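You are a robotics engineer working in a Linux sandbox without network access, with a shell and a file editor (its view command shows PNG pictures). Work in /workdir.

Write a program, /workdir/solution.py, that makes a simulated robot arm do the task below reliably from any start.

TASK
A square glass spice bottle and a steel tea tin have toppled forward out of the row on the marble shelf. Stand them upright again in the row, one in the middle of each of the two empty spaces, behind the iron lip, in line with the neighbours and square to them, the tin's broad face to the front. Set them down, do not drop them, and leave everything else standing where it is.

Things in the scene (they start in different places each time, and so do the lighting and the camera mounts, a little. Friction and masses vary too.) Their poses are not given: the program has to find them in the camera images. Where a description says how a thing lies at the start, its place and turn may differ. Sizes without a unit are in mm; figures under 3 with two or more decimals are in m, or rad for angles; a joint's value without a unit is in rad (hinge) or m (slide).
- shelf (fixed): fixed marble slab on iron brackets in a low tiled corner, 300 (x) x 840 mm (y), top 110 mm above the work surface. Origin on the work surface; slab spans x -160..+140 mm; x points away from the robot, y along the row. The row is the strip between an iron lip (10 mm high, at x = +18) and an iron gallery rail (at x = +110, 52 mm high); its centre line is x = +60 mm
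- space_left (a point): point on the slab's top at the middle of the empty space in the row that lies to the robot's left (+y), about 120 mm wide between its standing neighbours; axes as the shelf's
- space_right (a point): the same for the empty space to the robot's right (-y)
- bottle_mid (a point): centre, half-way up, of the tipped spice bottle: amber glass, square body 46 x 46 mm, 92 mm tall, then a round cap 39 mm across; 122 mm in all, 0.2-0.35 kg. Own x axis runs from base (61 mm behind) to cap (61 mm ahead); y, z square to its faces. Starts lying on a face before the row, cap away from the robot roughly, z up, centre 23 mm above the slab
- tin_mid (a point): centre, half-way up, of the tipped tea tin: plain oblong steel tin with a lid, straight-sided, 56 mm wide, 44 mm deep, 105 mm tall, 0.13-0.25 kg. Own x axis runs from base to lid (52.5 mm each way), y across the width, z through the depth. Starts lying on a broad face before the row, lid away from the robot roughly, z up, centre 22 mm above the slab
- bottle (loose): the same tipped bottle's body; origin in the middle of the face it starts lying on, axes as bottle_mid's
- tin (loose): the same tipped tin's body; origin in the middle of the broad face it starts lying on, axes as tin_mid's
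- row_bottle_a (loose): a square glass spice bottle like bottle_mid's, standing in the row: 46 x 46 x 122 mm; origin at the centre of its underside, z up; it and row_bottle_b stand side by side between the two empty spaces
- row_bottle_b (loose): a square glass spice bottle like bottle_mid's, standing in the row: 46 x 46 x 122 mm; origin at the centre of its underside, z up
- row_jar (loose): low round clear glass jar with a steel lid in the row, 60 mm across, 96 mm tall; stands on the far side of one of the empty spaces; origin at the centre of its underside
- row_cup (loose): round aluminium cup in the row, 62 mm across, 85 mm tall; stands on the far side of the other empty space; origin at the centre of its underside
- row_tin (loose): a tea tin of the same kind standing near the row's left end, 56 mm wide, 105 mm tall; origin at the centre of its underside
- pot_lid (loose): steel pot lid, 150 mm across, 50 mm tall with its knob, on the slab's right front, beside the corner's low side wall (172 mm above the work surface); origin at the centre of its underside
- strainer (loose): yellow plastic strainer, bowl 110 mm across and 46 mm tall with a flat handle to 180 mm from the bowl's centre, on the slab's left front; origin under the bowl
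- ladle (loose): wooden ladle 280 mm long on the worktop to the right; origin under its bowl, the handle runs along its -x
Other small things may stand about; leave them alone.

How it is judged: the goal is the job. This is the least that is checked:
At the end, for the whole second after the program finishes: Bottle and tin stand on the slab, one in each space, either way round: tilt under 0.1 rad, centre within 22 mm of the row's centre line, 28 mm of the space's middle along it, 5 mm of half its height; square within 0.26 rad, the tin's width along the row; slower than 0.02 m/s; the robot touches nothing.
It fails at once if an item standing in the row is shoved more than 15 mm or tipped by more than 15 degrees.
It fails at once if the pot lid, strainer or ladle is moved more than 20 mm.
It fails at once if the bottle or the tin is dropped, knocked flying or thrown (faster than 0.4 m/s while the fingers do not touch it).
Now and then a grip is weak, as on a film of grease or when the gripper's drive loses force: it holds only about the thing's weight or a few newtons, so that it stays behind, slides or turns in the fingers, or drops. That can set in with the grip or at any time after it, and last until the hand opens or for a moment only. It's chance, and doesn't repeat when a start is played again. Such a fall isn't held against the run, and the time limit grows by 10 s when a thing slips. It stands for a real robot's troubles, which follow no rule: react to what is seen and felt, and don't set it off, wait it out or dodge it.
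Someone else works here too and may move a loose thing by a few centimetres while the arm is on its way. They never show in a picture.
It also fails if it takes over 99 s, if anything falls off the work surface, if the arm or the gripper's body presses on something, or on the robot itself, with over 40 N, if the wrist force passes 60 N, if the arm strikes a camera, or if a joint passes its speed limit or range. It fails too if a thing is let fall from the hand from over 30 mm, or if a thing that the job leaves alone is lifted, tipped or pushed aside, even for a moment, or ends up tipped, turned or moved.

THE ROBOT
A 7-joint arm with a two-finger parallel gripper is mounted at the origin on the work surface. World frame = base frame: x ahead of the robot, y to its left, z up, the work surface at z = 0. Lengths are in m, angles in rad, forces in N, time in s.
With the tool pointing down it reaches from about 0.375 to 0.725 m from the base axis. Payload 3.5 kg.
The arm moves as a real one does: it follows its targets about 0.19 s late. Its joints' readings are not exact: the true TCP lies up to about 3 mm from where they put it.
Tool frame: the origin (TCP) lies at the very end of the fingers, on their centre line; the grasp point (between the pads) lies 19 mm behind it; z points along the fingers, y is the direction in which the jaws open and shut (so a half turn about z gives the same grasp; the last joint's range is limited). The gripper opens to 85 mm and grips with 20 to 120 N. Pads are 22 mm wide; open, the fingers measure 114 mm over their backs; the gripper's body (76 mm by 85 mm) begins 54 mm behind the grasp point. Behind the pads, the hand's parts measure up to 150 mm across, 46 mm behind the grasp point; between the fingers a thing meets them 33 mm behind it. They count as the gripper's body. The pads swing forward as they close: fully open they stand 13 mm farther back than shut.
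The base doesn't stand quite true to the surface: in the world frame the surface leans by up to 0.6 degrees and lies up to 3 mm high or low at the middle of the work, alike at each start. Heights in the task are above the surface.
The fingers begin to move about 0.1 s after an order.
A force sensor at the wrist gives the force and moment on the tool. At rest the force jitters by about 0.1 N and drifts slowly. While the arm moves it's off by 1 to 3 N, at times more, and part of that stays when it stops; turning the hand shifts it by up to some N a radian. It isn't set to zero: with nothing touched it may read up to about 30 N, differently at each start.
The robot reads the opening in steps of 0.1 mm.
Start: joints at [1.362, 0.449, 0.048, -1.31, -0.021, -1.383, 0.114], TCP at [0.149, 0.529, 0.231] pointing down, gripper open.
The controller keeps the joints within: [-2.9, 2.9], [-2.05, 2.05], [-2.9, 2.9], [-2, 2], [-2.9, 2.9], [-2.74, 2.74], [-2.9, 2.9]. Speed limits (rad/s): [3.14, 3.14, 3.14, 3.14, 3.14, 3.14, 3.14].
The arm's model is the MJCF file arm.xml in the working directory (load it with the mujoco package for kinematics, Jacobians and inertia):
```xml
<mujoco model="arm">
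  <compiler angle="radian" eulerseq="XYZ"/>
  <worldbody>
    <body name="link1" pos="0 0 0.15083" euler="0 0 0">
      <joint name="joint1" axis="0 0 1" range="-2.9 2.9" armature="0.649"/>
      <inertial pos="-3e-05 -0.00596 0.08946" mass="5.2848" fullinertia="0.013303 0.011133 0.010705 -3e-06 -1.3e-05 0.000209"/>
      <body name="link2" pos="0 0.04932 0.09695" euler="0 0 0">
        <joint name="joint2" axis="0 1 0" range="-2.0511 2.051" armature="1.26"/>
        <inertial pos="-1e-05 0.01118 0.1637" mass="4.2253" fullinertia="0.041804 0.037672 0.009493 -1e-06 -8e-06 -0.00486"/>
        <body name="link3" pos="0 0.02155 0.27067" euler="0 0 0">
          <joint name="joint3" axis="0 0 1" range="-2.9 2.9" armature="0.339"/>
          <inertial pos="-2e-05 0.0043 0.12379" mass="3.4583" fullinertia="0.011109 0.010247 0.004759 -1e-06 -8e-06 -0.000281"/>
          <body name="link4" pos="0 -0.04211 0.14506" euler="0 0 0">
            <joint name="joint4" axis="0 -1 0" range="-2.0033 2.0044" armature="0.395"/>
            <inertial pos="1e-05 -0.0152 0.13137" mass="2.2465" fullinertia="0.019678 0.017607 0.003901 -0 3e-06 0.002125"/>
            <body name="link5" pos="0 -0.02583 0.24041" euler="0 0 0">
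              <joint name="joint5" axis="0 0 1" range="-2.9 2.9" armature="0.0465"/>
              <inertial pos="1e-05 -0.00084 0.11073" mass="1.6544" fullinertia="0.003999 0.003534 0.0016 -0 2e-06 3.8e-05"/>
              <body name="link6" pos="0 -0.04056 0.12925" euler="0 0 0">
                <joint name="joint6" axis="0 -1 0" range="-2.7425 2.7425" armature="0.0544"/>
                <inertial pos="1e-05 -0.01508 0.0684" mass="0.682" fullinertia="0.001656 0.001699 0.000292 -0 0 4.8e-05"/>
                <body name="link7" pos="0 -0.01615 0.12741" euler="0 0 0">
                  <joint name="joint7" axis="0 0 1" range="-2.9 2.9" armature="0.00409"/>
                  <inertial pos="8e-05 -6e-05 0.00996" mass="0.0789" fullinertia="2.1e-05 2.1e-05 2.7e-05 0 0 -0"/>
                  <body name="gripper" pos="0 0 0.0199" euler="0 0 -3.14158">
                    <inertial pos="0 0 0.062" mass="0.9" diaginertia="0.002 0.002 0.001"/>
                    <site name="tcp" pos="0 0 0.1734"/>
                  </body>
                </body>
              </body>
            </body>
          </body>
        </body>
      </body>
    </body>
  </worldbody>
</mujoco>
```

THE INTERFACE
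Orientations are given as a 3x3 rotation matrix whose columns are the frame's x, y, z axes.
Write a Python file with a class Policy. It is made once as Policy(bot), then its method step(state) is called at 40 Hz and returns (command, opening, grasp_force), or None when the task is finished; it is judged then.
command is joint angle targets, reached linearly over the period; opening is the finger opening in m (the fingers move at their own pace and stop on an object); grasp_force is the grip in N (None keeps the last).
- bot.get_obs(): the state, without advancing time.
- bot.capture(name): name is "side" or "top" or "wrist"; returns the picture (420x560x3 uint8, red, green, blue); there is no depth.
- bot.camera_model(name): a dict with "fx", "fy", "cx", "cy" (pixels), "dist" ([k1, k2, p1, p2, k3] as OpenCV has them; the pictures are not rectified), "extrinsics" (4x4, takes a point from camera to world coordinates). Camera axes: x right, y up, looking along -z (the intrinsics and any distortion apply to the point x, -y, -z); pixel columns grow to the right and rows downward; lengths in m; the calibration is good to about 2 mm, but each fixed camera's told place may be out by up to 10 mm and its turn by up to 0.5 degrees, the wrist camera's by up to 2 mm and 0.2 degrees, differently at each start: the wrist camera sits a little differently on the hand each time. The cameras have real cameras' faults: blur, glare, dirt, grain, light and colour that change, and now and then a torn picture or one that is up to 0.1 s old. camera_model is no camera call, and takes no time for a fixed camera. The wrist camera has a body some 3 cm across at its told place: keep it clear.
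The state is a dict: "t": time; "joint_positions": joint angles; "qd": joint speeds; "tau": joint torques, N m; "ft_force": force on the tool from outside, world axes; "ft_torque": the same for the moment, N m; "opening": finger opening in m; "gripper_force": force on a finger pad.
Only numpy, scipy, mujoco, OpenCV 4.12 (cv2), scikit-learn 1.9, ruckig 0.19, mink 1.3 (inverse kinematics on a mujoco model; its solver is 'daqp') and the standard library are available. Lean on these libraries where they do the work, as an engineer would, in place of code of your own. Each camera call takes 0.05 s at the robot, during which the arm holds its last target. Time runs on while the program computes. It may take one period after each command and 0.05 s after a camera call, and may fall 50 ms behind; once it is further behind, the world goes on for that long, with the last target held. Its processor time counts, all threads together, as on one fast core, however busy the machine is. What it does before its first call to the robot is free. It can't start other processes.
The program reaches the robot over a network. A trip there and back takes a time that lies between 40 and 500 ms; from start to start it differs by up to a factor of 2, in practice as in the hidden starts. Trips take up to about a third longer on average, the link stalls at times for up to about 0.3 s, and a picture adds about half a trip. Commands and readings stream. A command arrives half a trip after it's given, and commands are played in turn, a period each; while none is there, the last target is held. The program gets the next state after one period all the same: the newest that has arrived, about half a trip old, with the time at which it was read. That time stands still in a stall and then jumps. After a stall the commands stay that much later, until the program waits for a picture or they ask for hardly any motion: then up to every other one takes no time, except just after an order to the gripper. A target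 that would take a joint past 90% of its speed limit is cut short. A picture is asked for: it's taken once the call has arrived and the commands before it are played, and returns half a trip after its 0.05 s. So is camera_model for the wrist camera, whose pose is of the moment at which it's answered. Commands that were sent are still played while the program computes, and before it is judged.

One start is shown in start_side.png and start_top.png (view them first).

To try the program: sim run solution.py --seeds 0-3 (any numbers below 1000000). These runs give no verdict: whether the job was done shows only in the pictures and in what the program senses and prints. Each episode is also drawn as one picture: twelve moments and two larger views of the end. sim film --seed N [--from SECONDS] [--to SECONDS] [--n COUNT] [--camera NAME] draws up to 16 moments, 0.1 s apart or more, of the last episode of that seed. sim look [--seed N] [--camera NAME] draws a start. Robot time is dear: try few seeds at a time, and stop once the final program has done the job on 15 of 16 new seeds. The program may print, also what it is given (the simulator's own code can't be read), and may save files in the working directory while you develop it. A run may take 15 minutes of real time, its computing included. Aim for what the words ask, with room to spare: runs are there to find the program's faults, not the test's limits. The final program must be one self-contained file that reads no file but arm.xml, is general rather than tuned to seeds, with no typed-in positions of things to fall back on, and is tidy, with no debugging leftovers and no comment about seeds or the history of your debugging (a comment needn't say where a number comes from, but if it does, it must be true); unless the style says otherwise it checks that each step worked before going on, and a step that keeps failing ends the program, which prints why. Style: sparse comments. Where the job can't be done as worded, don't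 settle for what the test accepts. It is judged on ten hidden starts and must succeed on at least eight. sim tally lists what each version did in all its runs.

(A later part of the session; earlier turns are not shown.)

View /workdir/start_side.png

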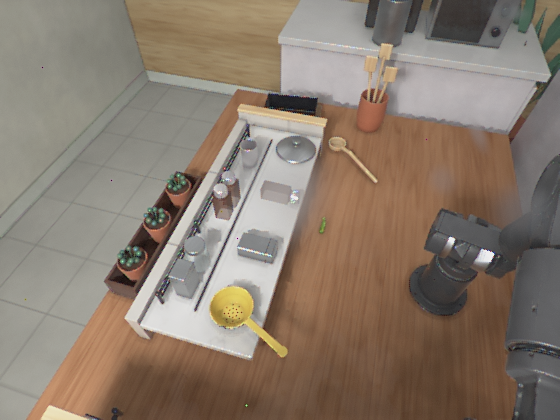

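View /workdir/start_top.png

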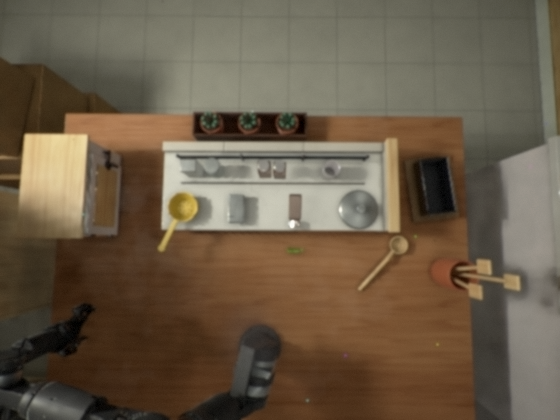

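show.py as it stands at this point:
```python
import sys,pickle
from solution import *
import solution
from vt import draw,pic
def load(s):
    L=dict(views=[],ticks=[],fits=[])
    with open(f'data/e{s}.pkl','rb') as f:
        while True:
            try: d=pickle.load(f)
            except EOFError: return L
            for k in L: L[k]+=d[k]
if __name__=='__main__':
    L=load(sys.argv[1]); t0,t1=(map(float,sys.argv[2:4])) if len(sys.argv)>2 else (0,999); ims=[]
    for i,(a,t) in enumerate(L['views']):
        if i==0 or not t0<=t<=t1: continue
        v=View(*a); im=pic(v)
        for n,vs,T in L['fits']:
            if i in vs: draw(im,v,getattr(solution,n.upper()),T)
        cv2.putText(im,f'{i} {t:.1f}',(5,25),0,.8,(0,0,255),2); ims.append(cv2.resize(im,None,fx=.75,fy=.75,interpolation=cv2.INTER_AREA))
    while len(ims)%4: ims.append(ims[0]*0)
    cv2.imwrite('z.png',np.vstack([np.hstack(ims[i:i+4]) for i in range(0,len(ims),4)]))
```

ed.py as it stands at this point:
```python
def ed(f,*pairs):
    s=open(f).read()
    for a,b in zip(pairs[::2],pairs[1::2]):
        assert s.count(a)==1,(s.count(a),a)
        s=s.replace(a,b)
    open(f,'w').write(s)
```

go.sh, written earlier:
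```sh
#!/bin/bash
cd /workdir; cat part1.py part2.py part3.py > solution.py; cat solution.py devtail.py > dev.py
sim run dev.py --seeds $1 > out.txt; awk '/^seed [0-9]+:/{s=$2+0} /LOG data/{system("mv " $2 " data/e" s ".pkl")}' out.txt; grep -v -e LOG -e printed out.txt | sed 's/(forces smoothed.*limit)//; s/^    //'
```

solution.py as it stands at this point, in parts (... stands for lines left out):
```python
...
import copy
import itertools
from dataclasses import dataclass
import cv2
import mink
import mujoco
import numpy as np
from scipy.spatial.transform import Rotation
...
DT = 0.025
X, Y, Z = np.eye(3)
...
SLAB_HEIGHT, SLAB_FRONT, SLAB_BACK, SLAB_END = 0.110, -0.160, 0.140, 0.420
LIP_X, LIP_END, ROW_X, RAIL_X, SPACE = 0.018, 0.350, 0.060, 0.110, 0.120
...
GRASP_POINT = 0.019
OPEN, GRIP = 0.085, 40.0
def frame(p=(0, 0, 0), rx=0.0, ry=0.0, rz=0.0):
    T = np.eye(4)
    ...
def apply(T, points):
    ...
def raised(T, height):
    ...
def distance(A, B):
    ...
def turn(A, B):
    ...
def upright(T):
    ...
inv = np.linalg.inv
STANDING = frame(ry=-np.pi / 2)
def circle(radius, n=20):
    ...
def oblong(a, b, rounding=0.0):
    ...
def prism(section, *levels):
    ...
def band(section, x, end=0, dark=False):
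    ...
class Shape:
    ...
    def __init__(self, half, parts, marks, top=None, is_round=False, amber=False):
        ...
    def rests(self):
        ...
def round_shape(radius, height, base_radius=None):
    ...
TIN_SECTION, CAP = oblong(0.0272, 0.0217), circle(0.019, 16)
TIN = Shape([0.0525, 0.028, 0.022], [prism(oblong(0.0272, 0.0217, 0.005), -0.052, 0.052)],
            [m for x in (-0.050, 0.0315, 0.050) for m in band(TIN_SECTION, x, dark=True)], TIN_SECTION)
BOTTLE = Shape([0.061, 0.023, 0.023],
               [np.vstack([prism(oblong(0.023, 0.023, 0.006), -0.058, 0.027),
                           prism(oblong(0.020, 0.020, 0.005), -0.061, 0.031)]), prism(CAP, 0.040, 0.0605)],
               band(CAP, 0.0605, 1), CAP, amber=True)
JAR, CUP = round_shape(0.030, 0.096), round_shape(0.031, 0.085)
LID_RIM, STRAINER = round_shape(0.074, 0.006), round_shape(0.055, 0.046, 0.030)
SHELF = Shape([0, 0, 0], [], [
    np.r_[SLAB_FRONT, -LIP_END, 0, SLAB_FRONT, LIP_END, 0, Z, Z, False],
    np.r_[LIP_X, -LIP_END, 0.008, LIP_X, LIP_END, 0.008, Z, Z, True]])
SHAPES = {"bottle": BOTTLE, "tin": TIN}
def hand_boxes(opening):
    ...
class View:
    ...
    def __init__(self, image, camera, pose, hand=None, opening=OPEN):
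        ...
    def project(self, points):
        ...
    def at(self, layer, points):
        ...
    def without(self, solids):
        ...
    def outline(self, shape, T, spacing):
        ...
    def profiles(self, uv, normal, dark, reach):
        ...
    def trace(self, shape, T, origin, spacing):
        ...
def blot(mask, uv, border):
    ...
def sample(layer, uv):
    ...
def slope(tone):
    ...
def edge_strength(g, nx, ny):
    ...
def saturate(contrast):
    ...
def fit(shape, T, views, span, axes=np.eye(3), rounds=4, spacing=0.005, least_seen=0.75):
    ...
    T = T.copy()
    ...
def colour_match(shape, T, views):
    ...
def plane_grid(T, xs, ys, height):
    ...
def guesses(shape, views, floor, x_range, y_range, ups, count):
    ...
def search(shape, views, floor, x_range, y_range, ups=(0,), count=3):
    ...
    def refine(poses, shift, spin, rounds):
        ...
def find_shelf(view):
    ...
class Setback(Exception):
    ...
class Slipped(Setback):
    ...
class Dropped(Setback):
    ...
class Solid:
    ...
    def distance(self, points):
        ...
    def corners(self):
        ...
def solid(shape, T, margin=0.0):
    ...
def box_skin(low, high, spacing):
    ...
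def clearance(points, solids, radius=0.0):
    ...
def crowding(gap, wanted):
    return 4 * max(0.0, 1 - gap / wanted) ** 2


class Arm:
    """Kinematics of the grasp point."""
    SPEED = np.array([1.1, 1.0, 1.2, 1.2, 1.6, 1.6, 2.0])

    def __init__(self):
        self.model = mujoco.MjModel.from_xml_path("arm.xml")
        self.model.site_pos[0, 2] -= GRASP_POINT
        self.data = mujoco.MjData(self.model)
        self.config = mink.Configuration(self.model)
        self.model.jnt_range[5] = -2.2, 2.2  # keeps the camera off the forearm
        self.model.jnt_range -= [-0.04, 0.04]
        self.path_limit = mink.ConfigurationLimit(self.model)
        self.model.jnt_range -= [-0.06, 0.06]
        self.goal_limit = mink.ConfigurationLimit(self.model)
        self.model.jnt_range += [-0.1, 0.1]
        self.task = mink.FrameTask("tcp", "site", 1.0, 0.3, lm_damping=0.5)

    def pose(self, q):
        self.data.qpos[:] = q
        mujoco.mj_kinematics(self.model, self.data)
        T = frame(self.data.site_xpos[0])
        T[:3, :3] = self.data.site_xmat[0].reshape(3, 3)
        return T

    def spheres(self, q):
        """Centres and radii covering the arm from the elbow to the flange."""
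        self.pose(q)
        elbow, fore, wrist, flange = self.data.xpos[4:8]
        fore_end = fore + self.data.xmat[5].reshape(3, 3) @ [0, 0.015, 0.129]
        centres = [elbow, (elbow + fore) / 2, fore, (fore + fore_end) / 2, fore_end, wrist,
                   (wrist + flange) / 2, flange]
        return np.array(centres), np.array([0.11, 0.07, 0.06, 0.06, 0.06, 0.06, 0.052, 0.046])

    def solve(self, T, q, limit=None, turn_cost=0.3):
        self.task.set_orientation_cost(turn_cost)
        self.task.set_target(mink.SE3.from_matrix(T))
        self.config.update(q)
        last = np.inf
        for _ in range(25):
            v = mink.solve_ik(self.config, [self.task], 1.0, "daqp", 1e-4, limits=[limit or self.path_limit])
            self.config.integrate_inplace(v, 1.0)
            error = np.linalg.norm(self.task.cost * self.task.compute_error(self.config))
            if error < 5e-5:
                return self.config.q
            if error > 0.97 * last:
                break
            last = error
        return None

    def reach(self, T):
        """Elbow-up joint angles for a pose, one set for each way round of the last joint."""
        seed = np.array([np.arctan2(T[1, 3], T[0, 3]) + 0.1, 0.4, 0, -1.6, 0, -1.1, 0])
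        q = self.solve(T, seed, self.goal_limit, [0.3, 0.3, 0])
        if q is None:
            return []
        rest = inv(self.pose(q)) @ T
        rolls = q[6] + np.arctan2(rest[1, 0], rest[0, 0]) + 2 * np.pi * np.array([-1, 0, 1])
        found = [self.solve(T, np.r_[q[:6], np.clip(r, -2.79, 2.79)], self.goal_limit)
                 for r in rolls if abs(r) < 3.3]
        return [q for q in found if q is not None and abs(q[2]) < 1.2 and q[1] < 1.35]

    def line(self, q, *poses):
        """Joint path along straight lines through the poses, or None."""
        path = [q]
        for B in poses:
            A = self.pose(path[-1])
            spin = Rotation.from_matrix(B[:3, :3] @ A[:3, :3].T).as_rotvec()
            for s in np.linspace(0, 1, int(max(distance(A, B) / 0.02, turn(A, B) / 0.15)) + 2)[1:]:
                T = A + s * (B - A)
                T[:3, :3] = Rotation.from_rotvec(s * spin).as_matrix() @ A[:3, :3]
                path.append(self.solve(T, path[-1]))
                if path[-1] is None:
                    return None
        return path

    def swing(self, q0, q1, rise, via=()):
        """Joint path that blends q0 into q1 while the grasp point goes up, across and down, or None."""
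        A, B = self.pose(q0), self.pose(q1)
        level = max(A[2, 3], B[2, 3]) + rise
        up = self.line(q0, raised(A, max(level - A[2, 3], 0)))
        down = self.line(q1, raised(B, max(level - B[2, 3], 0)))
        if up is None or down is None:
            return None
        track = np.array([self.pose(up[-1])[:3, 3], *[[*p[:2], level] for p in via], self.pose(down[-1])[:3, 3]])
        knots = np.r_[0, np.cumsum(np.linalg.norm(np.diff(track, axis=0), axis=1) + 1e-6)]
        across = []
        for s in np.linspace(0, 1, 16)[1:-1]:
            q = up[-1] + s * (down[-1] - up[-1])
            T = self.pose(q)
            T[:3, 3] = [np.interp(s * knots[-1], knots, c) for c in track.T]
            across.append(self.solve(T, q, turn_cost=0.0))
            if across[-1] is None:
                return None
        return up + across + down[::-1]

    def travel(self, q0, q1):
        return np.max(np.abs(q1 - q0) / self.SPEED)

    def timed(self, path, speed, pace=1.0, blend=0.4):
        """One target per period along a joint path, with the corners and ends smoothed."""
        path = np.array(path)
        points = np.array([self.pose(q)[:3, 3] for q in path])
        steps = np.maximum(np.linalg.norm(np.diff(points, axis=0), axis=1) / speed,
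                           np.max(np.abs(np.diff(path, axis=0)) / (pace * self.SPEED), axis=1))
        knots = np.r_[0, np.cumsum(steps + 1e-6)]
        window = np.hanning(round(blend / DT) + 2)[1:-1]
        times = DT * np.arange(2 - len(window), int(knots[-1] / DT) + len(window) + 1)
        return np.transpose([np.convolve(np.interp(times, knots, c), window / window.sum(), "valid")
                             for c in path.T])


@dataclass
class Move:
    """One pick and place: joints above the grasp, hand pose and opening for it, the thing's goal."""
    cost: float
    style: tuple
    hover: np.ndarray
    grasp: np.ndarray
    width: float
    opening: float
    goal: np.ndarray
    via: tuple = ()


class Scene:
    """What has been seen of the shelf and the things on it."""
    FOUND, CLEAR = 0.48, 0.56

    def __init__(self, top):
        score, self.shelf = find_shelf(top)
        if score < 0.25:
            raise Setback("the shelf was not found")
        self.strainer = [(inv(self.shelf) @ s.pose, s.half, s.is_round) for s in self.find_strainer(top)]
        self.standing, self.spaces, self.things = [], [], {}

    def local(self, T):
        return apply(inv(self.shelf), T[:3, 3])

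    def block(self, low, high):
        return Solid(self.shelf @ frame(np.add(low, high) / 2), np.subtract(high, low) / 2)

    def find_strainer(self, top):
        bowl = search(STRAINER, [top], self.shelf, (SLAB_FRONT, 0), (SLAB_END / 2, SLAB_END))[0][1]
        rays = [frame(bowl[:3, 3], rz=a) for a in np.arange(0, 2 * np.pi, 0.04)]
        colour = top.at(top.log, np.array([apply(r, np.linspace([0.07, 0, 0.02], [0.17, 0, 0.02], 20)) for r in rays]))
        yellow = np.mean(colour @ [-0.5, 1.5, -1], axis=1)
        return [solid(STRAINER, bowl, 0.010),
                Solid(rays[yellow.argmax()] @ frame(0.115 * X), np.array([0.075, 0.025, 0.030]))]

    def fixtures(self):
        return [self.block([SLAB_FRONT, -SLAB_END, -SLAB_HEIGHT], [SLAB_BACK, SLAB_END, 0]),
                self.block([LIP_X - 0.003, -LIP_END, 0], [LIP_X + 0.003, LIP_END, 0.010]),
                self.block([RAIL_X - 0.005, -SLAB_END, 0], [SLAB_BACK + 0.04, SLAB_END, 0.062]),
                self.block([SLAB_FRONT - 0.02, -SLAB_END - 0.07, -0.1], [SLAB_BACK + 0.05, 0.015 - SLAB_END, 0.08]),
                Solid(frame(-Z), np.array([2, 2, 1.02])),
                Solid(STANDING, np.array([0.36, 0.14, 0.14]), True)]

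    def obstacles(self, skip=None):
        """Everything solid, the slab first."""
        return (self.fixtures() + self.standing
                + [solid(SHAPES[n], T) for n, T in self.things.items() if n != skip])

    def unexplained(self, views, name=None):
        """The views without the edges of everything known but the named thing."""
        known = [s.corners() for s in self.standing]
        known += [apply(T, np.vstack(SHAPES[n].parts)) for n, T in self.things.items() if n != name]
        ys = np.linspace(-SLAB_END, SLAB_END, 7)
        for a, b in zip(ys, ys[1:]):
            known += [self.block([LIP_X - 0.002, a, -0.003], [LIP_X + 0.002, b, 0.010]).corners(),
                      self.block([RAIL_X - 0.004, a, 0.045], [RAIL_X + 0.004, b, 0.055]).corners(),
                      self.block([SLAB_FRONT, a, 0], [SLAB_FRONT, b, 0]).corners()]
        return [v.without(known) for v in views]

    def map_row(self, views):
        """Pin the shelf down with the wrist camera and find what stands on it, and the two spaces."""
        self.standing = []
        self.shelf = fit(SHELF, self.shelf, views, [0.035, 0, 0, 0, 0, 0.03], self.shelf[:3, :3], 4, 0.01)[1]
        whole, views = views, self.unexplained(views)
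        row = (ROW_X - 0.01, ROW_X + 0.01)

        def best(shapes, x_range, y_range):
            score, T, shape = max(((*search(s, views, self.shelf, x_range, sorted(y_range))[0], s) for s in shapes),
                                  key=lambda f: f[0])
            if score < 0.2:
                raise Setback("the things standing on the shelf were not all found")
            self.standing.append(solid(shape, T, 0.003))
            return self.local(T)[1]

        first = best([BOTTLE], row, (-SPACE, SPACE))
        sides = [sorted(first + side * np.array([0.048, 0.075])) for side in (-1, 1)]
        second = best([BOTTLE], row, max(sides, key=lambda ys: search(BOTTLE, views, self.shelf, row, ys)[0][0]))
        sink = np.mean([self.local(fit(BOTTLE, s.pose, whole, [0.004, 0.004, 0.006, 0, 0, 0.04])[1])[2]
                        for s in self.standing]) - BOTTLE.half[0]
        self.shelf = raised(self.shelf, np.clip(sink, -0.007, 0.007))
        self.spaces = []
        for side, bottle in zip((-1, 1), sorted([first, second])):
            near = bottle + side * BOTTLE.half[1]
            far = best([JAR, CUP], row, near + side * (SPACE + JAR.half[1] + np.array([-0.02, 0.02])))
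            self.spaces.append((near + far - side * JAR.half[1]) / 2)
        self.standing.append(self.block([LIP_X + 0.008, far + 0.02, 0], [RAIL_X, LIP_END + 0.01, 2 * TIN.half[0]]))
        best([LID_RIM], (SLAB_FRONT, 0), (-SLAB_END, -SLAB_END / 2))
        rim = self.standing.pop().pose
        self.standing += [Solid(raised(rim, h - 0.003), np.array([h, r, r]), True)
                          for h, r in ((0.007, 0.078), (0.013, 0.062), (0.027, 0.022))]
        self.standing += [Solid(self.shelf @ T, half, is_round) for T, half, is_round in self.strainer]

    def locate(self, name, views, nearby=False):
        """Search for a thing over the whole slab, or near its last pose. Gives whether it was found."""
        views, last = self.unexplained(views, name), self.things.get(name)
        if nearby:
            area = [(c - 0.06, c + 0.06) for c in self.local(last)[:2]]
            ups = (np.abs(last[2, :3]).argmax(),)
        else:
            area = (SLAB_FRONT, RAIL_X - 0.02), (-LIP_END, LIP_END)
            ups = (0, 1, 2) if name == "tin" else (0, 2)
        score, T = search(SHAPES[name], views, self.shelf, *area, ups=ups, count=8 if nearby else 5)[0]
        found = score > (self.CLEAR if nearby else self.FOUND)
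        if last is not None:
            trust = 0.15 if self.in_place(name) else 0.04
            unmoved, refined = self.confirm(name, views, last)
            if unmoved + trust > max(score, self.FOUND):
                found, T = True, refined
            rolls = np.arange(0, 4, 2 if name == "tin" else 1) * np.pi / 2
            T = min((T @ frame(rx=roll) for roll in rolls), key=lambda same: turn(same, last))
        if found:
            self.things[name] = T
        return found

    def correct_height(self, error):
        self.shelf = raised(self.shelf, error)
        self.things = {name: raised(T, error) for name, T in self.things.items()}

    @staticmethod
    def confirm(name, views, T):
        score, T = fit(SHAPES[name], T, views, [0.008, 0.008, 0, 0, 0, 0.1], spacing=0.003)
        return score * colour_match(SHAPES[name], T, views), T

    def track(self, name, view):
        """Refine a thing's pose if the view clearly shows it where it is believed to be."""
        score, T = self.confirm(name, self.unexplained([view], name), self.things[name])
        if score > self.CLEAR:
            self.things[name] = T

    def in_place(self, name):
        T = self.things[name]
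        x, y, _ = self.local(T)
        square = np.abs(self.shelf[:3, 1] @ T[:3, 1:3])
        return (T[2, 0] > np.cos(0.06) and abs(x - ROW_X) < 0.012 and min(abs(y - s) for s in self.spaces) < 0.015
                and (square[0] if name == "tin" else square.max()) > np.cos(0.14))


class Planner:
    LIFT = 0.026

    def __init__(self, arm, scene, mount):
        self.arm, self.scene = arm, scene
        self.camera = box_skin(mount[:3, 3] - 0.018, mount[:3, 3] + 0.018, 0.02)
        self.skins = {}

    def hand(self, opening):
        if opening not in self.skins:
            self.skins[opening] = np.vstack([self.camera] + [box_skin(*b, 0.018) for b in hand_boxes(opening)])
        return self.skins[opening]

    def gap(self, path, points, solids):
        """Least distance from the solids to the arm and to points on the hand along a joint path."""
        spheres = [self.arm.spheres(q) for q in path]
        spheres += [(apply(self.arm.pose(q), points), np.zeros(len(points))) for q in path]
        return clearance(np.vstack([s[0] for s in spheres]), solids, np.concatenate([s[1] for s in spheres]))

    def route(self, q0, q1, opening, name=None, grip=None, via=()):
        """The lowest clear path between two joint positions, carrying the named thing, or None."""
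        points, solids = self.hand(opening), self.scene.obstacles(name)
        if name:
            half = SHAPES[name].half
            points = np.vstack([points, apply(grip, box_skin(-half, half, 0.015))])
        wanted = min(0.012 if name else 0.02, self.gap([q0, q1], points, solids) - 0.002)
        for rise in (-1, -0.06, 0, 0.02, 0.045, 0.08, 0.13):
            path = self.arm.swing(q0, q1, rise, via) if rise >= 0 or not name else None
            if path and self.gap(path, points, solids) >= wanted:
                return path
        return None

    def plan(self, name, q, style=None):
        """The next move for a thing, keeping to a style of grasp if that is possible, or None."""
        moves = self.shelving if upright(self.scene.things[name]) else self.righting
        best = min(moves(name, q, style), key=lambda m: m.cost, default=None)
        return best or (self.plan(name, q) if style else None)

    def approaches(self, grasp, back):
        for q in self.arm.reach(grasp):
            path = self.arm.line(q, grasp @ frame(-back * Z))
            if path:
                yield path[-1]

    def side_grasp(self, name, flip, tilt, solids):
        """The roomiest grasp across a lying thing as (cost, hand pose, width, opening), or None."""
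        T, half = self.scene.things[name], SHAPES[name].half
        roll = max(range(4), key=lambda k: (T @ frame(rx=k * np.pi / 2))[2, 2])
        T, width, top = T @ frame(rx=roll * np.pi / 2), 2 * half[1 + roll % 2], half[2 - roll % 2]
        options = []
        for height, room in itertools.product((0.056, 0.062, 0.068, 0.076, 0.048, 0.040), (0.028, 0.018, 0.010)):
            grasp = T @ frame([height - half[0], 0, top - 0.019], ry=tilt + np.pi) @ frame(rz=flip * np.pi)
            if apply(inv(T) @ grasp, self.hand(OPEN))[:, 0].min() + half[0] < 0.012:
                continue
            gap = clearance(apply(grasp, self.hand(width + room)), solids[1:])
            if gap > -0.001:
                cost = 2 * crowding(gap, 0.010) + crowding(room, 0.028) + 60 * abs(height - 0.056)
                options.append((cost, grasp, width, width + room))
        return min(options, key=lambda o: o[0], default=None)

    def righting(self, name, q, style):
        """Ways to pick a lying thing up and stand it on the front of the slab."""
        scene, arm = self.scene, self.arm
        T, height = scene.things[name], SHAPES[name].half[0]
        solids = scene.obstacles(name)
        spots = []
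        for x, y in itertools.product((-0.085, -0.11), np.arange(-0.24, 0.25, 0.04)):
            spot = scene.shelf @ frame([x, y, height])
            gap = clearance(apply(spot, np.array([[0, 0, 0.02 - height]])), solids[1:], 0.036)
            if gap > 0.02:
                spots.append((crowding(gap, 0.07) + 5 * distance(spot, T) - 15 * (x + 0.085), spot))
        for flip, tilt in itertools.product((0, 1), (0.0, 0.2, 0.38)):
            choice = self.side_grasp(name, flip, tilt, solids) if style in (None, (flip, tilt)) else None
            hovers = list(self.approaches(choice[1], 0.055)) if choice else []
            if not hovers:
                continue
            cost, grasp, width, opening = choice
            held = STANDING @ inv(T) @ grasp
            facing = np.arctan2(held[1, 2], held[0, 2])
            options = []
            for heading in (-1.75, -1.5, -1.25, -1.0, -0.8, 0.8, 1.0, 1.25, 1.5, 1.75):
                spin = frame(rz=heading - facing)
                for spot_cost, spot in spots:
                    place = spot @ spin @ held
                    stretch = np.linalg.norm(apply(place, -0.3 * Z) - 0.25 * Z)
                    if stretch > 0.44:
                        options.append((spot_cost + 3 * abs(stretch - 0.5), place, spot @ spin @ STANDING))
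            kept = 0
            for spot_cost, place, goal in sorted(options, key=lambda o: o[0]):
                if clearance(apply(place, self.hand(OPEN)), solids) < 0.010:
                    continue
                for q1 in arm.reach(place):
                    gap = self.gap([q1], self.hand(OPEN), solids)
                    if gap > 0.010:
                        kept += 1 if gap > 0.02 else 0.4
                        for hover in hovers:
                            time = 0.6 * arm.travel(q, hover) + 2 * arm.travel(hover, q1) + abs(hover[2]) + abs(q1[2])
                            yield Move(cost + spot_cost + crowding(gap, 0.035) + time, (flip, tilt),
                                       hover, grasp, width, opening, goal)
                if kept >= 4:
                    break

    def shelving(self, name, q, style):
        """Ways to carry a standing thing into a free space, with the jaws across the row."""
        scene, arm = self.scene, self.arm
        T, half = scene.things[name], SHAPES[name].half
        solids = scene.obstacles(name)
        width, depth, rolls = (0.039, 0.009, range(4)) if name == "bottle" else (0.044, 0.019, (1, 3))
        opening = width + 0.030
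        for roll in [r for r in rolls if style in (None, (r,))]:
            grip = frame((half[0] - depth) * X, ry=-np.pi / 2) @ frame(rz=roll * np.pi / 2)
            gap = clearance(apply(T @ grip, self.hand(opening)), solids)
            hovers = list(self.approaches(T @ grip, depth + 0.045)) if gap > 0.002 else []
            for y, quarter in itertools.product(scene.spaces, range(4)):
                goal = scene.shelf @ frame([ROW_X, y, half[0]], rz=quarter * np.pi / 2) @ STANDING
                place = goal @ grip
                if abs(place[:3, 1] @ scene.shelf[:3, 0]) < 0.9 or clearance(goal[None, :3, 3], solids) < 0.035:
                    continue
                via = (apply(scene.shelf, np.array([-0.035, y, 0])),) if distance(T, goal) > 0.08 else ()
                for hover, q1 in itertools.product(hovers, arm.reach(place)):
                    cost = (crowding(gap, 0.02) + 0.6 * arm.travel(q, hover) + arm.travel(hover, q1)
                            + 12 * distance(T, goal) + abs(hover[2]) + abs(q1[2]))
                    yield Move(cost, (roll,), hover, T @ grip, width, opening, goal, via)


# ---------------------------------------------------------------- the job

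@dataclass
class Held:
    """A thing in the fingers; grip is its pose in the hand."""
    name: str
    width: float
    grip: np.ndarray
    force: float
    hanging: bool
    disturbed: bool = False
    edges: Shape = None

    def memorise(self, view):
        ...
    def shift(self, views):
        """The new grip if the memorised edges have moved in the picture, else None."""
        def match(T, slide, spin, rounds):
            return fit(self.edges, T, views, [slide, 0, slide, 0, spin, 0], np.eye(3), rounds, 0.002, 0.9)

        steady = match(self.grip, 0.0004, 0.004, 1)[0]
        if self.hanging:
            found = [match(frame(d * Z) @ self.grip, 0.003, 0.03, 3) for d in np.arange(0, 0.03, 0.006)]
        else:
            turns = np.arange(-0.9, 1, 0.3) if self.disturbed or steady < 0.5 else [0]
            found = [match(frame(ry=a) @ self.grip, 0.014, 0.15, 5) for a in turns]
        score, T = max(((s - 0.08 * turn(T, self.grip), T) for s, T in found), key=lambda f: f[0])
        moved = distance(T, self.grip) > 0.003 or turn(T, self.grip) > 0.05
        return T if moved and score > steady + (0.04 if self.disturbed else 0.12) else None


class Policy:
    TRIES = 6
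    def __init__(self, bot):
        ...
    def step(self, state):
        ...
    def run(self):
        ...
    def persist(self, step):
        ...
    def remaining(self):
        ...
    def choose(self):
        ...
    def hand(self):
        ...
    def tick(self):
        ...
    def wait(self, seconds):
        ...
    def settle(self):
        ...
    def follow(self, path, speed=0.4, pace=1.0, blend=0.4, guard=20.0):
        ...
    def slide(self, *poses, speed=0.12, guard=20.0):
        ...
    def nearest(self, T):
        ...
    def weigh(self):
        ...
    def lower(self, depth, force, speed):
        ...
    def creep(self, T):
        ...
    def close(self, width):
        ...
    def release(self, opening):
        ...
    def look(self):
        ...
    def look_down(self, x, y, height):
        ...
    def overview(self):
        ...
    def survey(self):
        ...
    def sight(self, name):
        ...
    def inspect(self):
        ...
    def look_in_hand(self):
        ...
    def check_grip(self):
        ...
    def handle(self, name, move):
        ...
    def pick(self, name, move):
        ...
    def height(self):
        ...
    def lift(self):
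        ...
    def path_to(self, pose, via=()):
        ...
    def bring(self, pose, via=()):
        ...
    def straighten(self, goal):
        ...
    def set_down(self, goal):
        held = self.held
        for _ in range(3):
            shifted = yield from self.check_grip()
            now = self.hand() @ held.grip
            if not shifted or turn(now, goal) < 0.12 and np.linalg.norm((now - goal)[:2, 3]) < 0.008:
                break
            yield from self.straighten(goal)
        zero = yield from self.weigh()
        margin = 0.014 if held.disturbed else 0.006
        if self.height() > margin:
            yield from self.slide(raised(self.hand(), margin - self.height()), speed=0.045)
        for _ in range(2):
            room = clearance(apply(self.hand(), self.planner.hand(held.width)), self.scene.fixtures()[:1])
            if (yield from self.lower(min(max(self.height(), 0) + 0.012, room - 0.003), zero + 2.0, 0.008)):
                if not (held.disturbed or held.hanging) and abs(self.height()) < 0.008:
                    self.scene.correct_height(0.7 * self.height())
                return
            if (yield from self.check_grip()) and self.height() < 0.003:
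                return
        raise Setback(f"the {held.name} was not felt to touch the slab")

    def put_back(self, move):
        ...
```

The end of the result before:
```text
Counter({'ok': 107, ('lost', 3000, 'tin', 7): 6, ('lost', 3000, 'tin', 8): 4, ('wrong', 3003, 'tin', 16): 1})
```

```bash
cd /workdir; cat > brief.py <<'E'
import re
for l in open('out.txt'):
    l=l.strip()
    if re.search('LOG|printed|drawn|^shelf',l): continue
    m=re.search(r'see .*\] ([\d.]+) \[.* d ([\d.]+) ([\d.]+)',l)
    if m and 'LOST' not in l and float(m[1])>.55 and float(m[2])<10 and float(m[3])<.08: continue
    m=re.search(r'touch True h (\S+)$',l)
    if m and abs(float(m[1]))<4: continue
    m=re.search(r'grip (\S+) (\S+) .* False',l)
    if m and 'SHIFT' not in l and float(m[2])-float(m[1])<.08: continue
    m=re.search(r'HANDLE.*cost (\S+)',l)
    if m and float(m[1])<7: continue
    print(re.sub(r'\(forces sm.*limit\)','',l))
E
./go.sh 0,1,2,4,5,6,8,18 >/dev/null; python brief.py
```

```text
seed 0: ran (60.42 s, 2.2 s of it while the program computed)
peaks : {'wrist_N': 16.39, 'joint_speed': 0.68}
4.0   see bottle  [0.79, 0.79] [-83, -89, 23] [-1.0, 0.06, 0.0]
4.0   see tin  [0.71, 0.71] [-94, 30, 22] [-0.57, 0.82, 0.0]
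14.5   grip 0.22 0.4 [13.7, 0.0, 9.0] 0.17 SHIFT False 55.6 43
14.5   grip 0.23 0.4 [13.8, 0.0, 8.8] 0.17 SHIFT False 55.6 43
14.5 s: the tin has shifted in the fingers.
15.9   grip 0.26 0.39 [1.0, 0.0, -2.8] 0.18 SHIFT True 55.6 43
15.9   grip 0.24 0.38 [1.6, 0.0, -1.7] 0.16 SHIFT True 55.6 43
15.9 s: the tin has shifted in the fingers.
19.6   touch False h -12.0 DIST
19.9   grip 0.23 0.52 [-8.3, 0.0, 0.1] 0.13 SHIFT True 55.6 43
19.9   grip 0.24 0.52 [-8.7, 0.0, -1.5] 0.1 SHIFT True 55.6 43
19.9 s: the tin has shifted in the fingers.
22.9   see tin  [0.53, 0.53] 0.53 [-87, 43, 52] up d 3.8 0.09
33.2   see tin  [0.56, 0.4] 0.52 [60, 131, 52] up d 3.3 0.01
The bottle and the tin stand in the row.
seed 1: ran (57.76 s, 2.3 s of it while the program computed)
peaks : {'wrist_N': 13.96, 'joint_speed': 0.66}
3.9   see bottle  [0.86, 0.85] [-78, -112, 23] [-0.98, -0.19, 0.0]
3.9   see tin  [0.64, 0.64] [-91, 17, 22] [-0.97, -0.24, 0.0]
The bottle and the tin stand in the row.
seed 2: ran (61.37 s, 2.86 s of it while the program computed)
peaks : {'wrist_N': 15.78, 'joint_speed': 0.67}
4.1   see bottle  [0.8, 0.7] [-81, -136, 23] [-0.66, 0.75, 0.0]
4.1   see tin  [0.66, 0.66] [-79, 60, 22] [-0.88, 0.47, 0.0]
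7.8   see bottle  [0.73, 0.67] 0.68 [-54, -156, 23] [0.67, -0.74, 0.0] d 33.4 3.13
10.6   see bottle  [0.86, 0.86] 0.54 [-79, -130, 23] [-0.67, 0.74, 0.0] d 35.8 3.14
20.0   grip 0.58 0.66 [1.5, 0.0, -0.1] 0.05  False 45.6 42
34.7   see bottle  [0.54, 0.35] 0.53 [61, -122, 61] up d 1.2 0.05
43.7   grip 0.47 0.59 [6.8, -0.0, 0.3] 0.42  False 55.5 43
48.6   see tin  [0.52, 0.51] 0.52 [-86, 82, 52] up d 2.1 0.02
The bottle and the tin stand in the row.
seed 4: ran (56.8 s, 2.6 s of it while the program computed)
peaks : {'wrist_N': 12.34, 'joint_speed': 0.64}
3.6   see bottle  [0.8, 0.68] [-83, -80, 23] [-0.92, 0.38, 0.0]
3.6   see tin  [0.75, 0.74] [-79, 196, 22] [-1.0, 0.07, 0.0]
7.3   see bottle  [0.75, 0.72] 0.7 [-56, -88, 23] [0.93, -0.37, 0.0] d 28.0 3.12
10.0   see bottle  [0.92, 0.91] 0.58 [-84, -78, 23] [-0.93, 0.37, 0.0] d 29.6 3.14
18.5   grip 0.67 0.76 [0.6, 0.0, 1.7] 0.05  False 45.6 42
19.9   touch True h 4.0
31.6 HANDLE tin (1, 0.2) cost 10.8 open 0.018 goal [-85.0, 160.0]
40.2   grip 0.71 0.79 [0.3, 0.0, 2.9] 0.04  False 55.5 44
The bottle and the tin stand in the row.
seed 5: ran (58.91 s, 2.14 s of it while the program computed)
peaks : {'wrist_N': 15.7, 'joint_speed': 0.65}
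4.1   see bottle  [0.88, 0.88] [-97, 104, 23] [-0.91, 0.41, 0.0]
4.1   see tin  [0.73, 0.63] [-76, -43, 22] [-0.99, 0.13, 0.0]
14.6   grip 0.67 0.76 [0.8, 0.0, -0.3] 0.05  False 45.6 42
The bottle and the tin stand in the row.
seed 6: ran (57.79 s, 2.29 s of it while the program computed)
peaks : {'wrist_N': 18.67, 'joint_speed': 0.66}
4.1   see bottle  [0.84, 0.84] [-85, 51, 23] [-0.98, 0.21, 0.0]
4.1   see tin  [0.71, 0.71] [-74, -94, 22] [-0.88, -0.47, 0.0]
The bottle and the tin stand in the row.
seed 8: ran (60.2 s, 2.27 s of it while the program computed)
peaks : {'wrist_N': 19.62, 'joint_speed': 0.71}
4.2   see bottle  [0.84, 0.84] [-78, 104, 23] [-1.0, -0.07, 0.0]
4.2   see tin  [0.65, 0.65] [-85, -50, 22] [-0.99, 0.11, 0.0]
The bottle and the tin stand in the row.
seed 18: ran (51.87 s, 2.23 s of it while the program computed)
peaks : {'wrist_N': 12.61, 'joint_speed': 0.66}
4.0   see bottle  [0.79, 0.79] [-78, 4, 23] [-1.0, 0.07, 0.0]
4.0   see tin  [0.76, 0.65] [-70, -137, 22] [-0.99, -0.12, 0.0]
The bottle and the tin stand in the row.
8 run
```

```bash
cd /workdir; for s in 0 1 2 4 5 6 8 18; do cp data/e$s.pkl data/e$((4000+s)).pkl; done
cat > ends.py <<'E'
import re,cv2,numpy as np
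ims=[]
for s,f in re.findall(r'seed (\d+) drawn, picture: (\S+)',open('out.txt').read()):
    im=cv2.resize(cv2.imread(f)[-450:-150,:600],None,fx=.7,fy=.7,interpolation=cv2.INTER_AREA); cv2.putText(im,s,(200,200),0,.7,(0,0,255),2); ims.append(im)
while len(ims)%4: ims.append(ims[0]*0)
cv2.imwrite('ends.png',np.vstack([np.hstack(ims[i:i+4]) for i in range(0,len(ims),4)]))
E
python ends.py; python show.py 2 7 11; mv z.png z1.png; python show.py 2 39 49;  python -c "
import cv2,numpy as np
cv2.imwrite('z.png',np.vstack([cv2.imread(f) for f in ('ends.png','z1.png','z.png')]))"; grep -c drawn out.txt
```

View /workdir/z.png

```text
8
```

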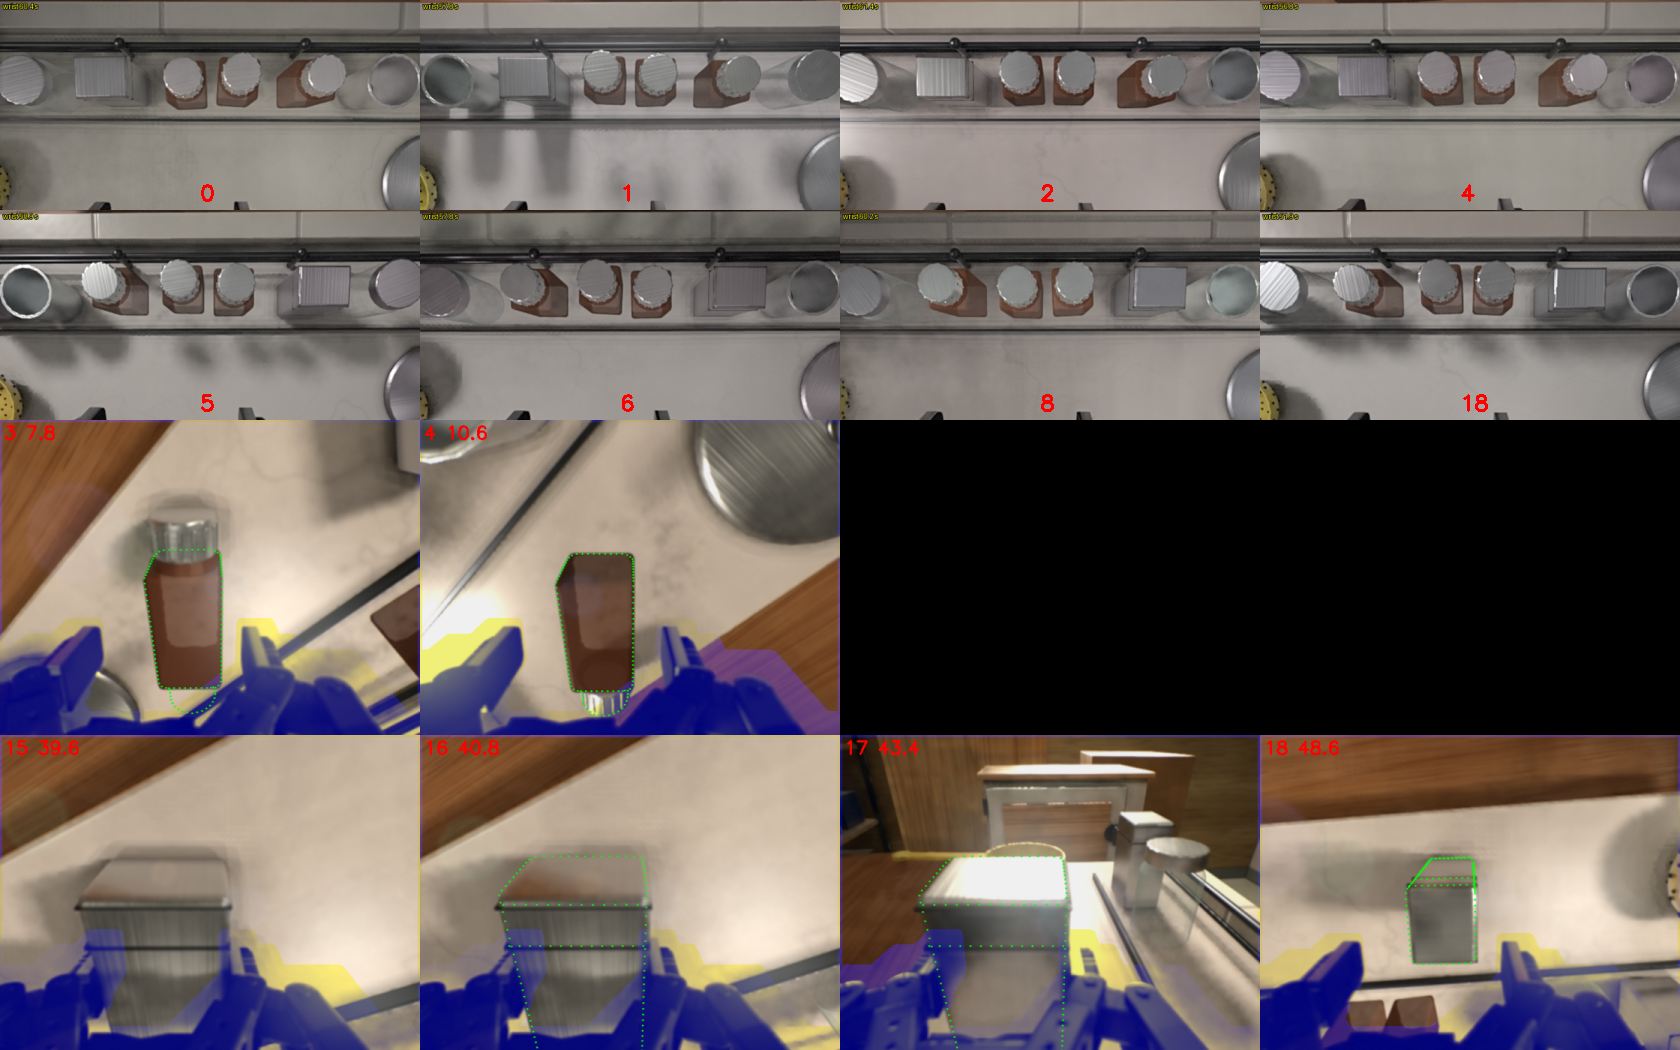

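```bash
cd /workdir; python - <<'E'
from ed import ed
ed('part2.py',"""        score, T = search(SHAPES[name], views, self.shelf, *area, ups=ups, count=8 if nearby else 5)[0]
""","""        poses = search(SHAPES[name], views, self.shelf, *area, ups=ups, count=8 if nearby else 5)
        if nearby:
            poses = [(s - 0.1 * (T[:3, 0] @ last[:3, 0] < 0), T) for s, T in poses]
        score, T = max(poses, key=lambda f: f[0])
""",
"""        self.standing += [Solid(self.shelf @ T, half, is_round) for T, half, is_round in self.strainer]
""","""        bowl, handle = (self.shelf @ T for T in self.strainer)
        best([STRAINER], *[(c - 0.015, c + 0.015) for c in self.local(bowl)[:2]])
        handle[:3, 3] = self.standing[-1].pose[:3, 3]
        self.standing.append(Solid(handle @ frame(0.12 * X), np.array([0.07, 0.02, 0.03])))
""","[(inv(self.shelf) @ s.pose, s.half, s.is_round) for s in self.find_strainer(top)]","[inv(self.shelf) @ T for T in self.find_strainer(top)]",
"""        return [solid(STRAINER, bowl, 0.010),
                Solid(rays[yellow.argmax()] @ frame(0.115 * X), np.array([0.075, 0.025, 0.030]))]
""","""        return bowl, rays[yellow.argmax()]
""","(-0.085, -0.11)","(-0.078, -0.105)","(x + 0.085)","(x + 0.078)")
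ed('part3.py',"""        return T if moved and score > steady + (0.04 if self.disturbed else 0.12) else None
""","""        self.unsure = steady < 0.4 or score > steady + 0.04 and moved
        needed = max(steady + 0.05, 0.42) if self.disturbed else max(steady + 0.14, 0.5)
        return T if moved and score > needed else None
""","    disturbed: bool = False\n","    disturbed: bool = False\n    unsure: bool = False\n","0.014 if held.disturbed else","0.014 if held.disturbed or held.unsure else")
E
cat part1.py part2.py part3.py > solution.py
cat > t4.py <<'E'
from show import *
for s in (4000,4001,4002,4004,4005,4006,4008,4018,3003,3014,3022,2009):
    L=load(s); V=[View(*a) for a,t in L['views'][:3]]; sc=Scene(V[0]); S0=sc.shelf.copy(); sc.map_row(V[1:]); o=[s,'str',((sc.local(sc.standing[-2].pose)-sc.strainer[0][:3,3])*1000).round()[:2]]
    for n in SHAPES:
        sc.locate(n,V[1:]); T=sc.things[n]; p=sc.local(T); W=sc.unexplained(V[1:],n)
        A=search(SHAPES[n],V[:1],S0,(p[0]-.05,p[0]+.05),(p[1]-.05,p[1]+.05),ups=(2,))[0][1]; c=SHAPES[n].parts[0].mean(0)
        o+=[n,((apply(inv(S0)@A,c)-apply(inv(sc.shelf)@T,c))*1000).round()[:2]]
    print(*o,'tin',round(sc.confirm(n,W,T)[0],2),'flipped',round(sc.confirm(n,W,T@frame(rz=np.pi))[0],2))
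E
OMP_NUM_THREADS=1 python t4.py
cp devtail.py devtail0.py; cat >> devtail.py <<'E'
_P2=Policy
class Policy(_P2):
    k=None; n=0; rng=np.random.default_rng(int(_tm.time()*1e6)%2**32)
    def bring(s,*a):
        s.n+=1
        if s.n==1: s.which=s.rng.integers(1,5); s.dur=int(s.rng.choice([3,4,6,9]))
        if s.n==s.which: s.k=-int(s.rng.integers(12,50)); s.w=s.state['opening']; print(_t(),'INJECT',s.held.name,s.held.hanging,s.k,s.dur)
        yield from super().bring(*a)
    def step(s,st):
        r=super().step(st)
        if r and s.k is not None:
            s.k+=1
            if 0<=s.k<s.dur: return r[0],s.w+.004,r[2]
        return r
E
./go.sh 7,10,12,20,11,13 >/dev/null; python brief.py | grep -v '^[34]\.. *see'
```

```text
4000 str [21.  4.] bottle [-21.   0.] tin [-19.   3.] tin 0.7 flipped 0.6
4001 str [ 18. -14.] bottle [-17.   9.] tin [-21.   7.] tin 0.64 flipped 0.56
4002 str [20. -6.] bottle [-20.   8.] tin [-21.   9.] tin 0.66 flipped 0.59
4004 str [23.  2.] bottle [-19.   2.] tin [-21.   1.] tin 0.75 flipped 0.63
4005 str [18. -4.] bottle [-19.   3.] tin [-44.   9.] tin 0.73 flipped 0.62
4006 str [16.  3.] bottle [-19.  -0.] tin [-16.  -7.] tin 0.7 flipped 0.62
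4008 str [13. -2.] bottle [-18.  -3.] tin [-17.  -9.] tin 0.65 flipped 0.55
4018 str [17. -6.] bottle [-23.   5.] tin [12. 11.] tin 0.76 flipped 0.65
3003 str [19. -8.] bottle [-24.  -6.] tin [-23. -10.] tin 0.66 flipped 0.57
3014 str [ 20. -13.] bottle [-22.  10.] tin [-43. -37.] tin 0.66 flipped 0.56
3022 str [20.  5.] bottle [-20.  -6.] tin [-19.   1.] tin 0.73 flipped 0.62
2009 str [17. -7.] bottle [-19.   7.] tin [-19.   6.] tin 0.78 flipped 0.65
seed 7: ran (73.29 s, 2.75 s of it while the program computed)
peaks : {'wrist_N': 22.1, 'joint_speed': 0.86}
12.1   grip 0.71 0.77 [1.4, 0.0, 1.8] 0.03  True 45.6 44
14.6   grip 0.68 0.69 [1.6, 0.0, 2.9] 0.07  True 45.6 45
17.2   touch True h 1.8 DIST
39.9   grip 0.51 0.62 [1.5, 0.0, 2.2] 0.06  False 55.5 43
49.8 INJECT tin True -15 9
52.9   touch True h 25.7 DIST
54.2 s: the hand bumped into something.
58.3   see tin  [0.61, 0.48] 0.15 [-148, 100, 53] up d 71.0 0.47
The bottle and the tin stand in the row.
seed 10: ran (54.64 s, 2.34 s of it while the program computed)
peaks : {'wrist_N': 12.45, 'joint_speed': 0.69}
34.6   grip 0.24 0.65 [1.1, 0.0, 5.3] 0.01 SHIFT True 55.4 52
34.6   grip 0.25 0.65 [1.1, 0.0, 5.3] 0.01 SHIFT True 55.4 52
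34.6 s: the tin has shifted in the fingers.
37.2   grip 0.74 0.8 [0.4, 0.0, 0.0] 0.02  True 55.4 52
40.0   touch True h 0.1 DIST
46.7 INJECT tin True -29 9
48.8   grip 0.21 0.44 [4.1, 0.0, 14.1] 0.02 SHIFT True 43.4 43
48.8   grip 0.21 0.44 [4.1, 0.0, 14.1] 0.02 SHIFT True 43.4 43
48.8 s: the tin has shifted in the fingers.
50.1   touch True h 7.4 DIST
The bottle and the tin stand in the row.
seed 12: ran (81.48 s, 3.34 s of it while the program computed)
peaks : {'wrist_N': 44.51, 'joint_speed': 0.65}
11.4   grip 0.72 0.81 [2.5, 0.0, 1.8] 0.09 SHIFT True 45.6 48
11.4   grip 0.72 0.81 [2.5, 0.0, 1.9] 0.09 SHIFT True 45.6 48
11.4 s: the bottle has shifted in the fingers.
14.4   grip 0.69 0.74 [-0.0, 0.0, 0.2] 0.02  True 45.6 48
16.8   touch True h 3.4 DIST
23.6 INJECT bottle True -22 9
25.5 s: the bottle slipped out of the fingers.
28.7   see bottle  [0.65, 0.65] 0.07 [-16, -130, 23] [1.0, 0.03, 0.0] d 90.0 1.61
53.5   see tin  [0.5, 0.45] 0.54 [60, 110, 52] up d 0.2 0.05
56.1   see bottle  [0.75, 0.74] 0.63 [-20, -126, 23] [0.99, 0.11, 0.0] d 5.7 0.08
60.1   grip 0.54 0.63 [6.7, 0.0, -7.1] 0.12  False 46.1 38
62.9   grip 0.58 0.67 [3.8, 0.0, -7.0] 0.07  False 46.1 38
79.6   see tin  [0.67, 0.67] 0.67 [60, 106, 52] up d 4.1 0.09
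The bottle and the tin stand in the row.
seed 20: ran (70.95 s, 4.22 s of it while the program computed)
peaks : {'wrist_N': 17.44, 'joint_speed': 0.69}
24.6 INJECT tin True -26 9
26.6 s: the tin slipped out of the fingers.
29.9   see tin  [0.5, 0.48] 0.06 [38, -70, 28] [1.0, -0.08, 0.0] d 129.1 1.58
39.5   grip 0.61 0.76 [3.2, 0.0, 2.9] 0.11 SHIFT True 45.3 48
39.5   grip 0.6 0.76 [3.1, 0.0, 2.8] 0.11 SHIFT True 45.3 48
39.5 s: the bottle has shifted in the fingers.
43.0   touch True h -1.4 DIST
45.8   see bottle  [0.79, 0.79] 0.76 [-74, 68, 61] up d 12.1 0.07
55.9 s: there is no safe way to grasp the tin.
60.0   see tin  [0.55, 0.51] 0.46 [42, -70, 22] [1.0, -0.0, 0.0] d 7.0 1.57
60.0 s: there is no safe way to grasp the tin.
62.9   see tin  [0.5, 0.48] 0.47 [40, -71, 22] [1.0, 0.03, 0.0] d 1.8 0.03
62.9 s: there is no safe way to grasp the tin.
65.8   see tin  [0.52, 0.52] 0.52 [40, -70, 22] [1.0, 0.03, 0.0] d 0.6 0.01
65.8 s: there is no safe way to grasp the tin.
68.8   see tin  [0.5, 0.49] 0.49 [42, -70, 22] [1.0, 0.0, 0.0] d 2.1 0.03
68.8 s: there is no safe way to grasp the tin.
Giving up: there is no safe way to grasp the tin.
seed 11: ran (78.76 s, 3.02 s of it while the program computed)
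peaks : {'wrist_N': 17.41, 'joint_speed': 0.66}
23.8 INJECT bottle True -42 4
26.1 s: the bottle slipped out of the fingers.
29.6   see bottle  [0.79, 0.76] 0.01 [69, 115, 61] up d 146.4 0.16
49.8   grip 0.17 0.79 [10.6, 0.0, 21.9] 0.01 SHIFT True 55.8 9
49.8   grip 0.18 0.79 [10.6, 0.0, 21.7] 0.02 SHIFT True 55.8 9
49.8 s: the tin has shifted in the fingers.
51.4 s: the tin slipped as it was lifted.
56.6   grip 0.31 0.74 [1.6, 0.0, 4.3] 0.0 SHIFT True 55.4 52
56.6   grip 0.3 0.73 [1.6, 0.0, 4.1] 0.0 SHIFT True 55.4 52
56.6 s: the tin has shifted in the fingers.
59.5   grip 0.71 0.73 [-0.4, 0.0, -0.9] 0.01  True 55.4 52
62.4   touch True h 0.2 DIST
76.8   see tin  [0.56, 0.55] 0.58 [61, -116, 53] up d 1.8 0.14
The bottle and the tin stand in the row.
seed 13: ran (70.97 s, 4.19 s of it while the program computed)
peaks : {'wrist_N': 16.43, 'joint_speed': 0.65}
24.7   grip 0.91 0.92 [0.3, 0.0, -1.0] 0.0  True 37.8 35
24.7 INJECT bottle True -36 4
26.8 s: the bottle slipped out of the fingers.
30.2   see bottle  [0.68, 0.55] 0.02 [67, -169, 23] [0.21, -0.98, 0.0] d 155.0 1.71
55.9 s: there is no safe way to grasp the bottle.
59.8   see tin  [0.58, 0.53] 0.52 [61, 107, 53] up d 3.2 0.03
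59.8 s: there is no safe way to grasp the bottle.
62.7 s: there is no safe way to grasp the bottle.
65.8 s: there is no safe way to grasp the bottle.
68.8 s: there is no safe way to grasp the bottle.
Giving up: there is no safe way to grasp the bottle.
6 run
```

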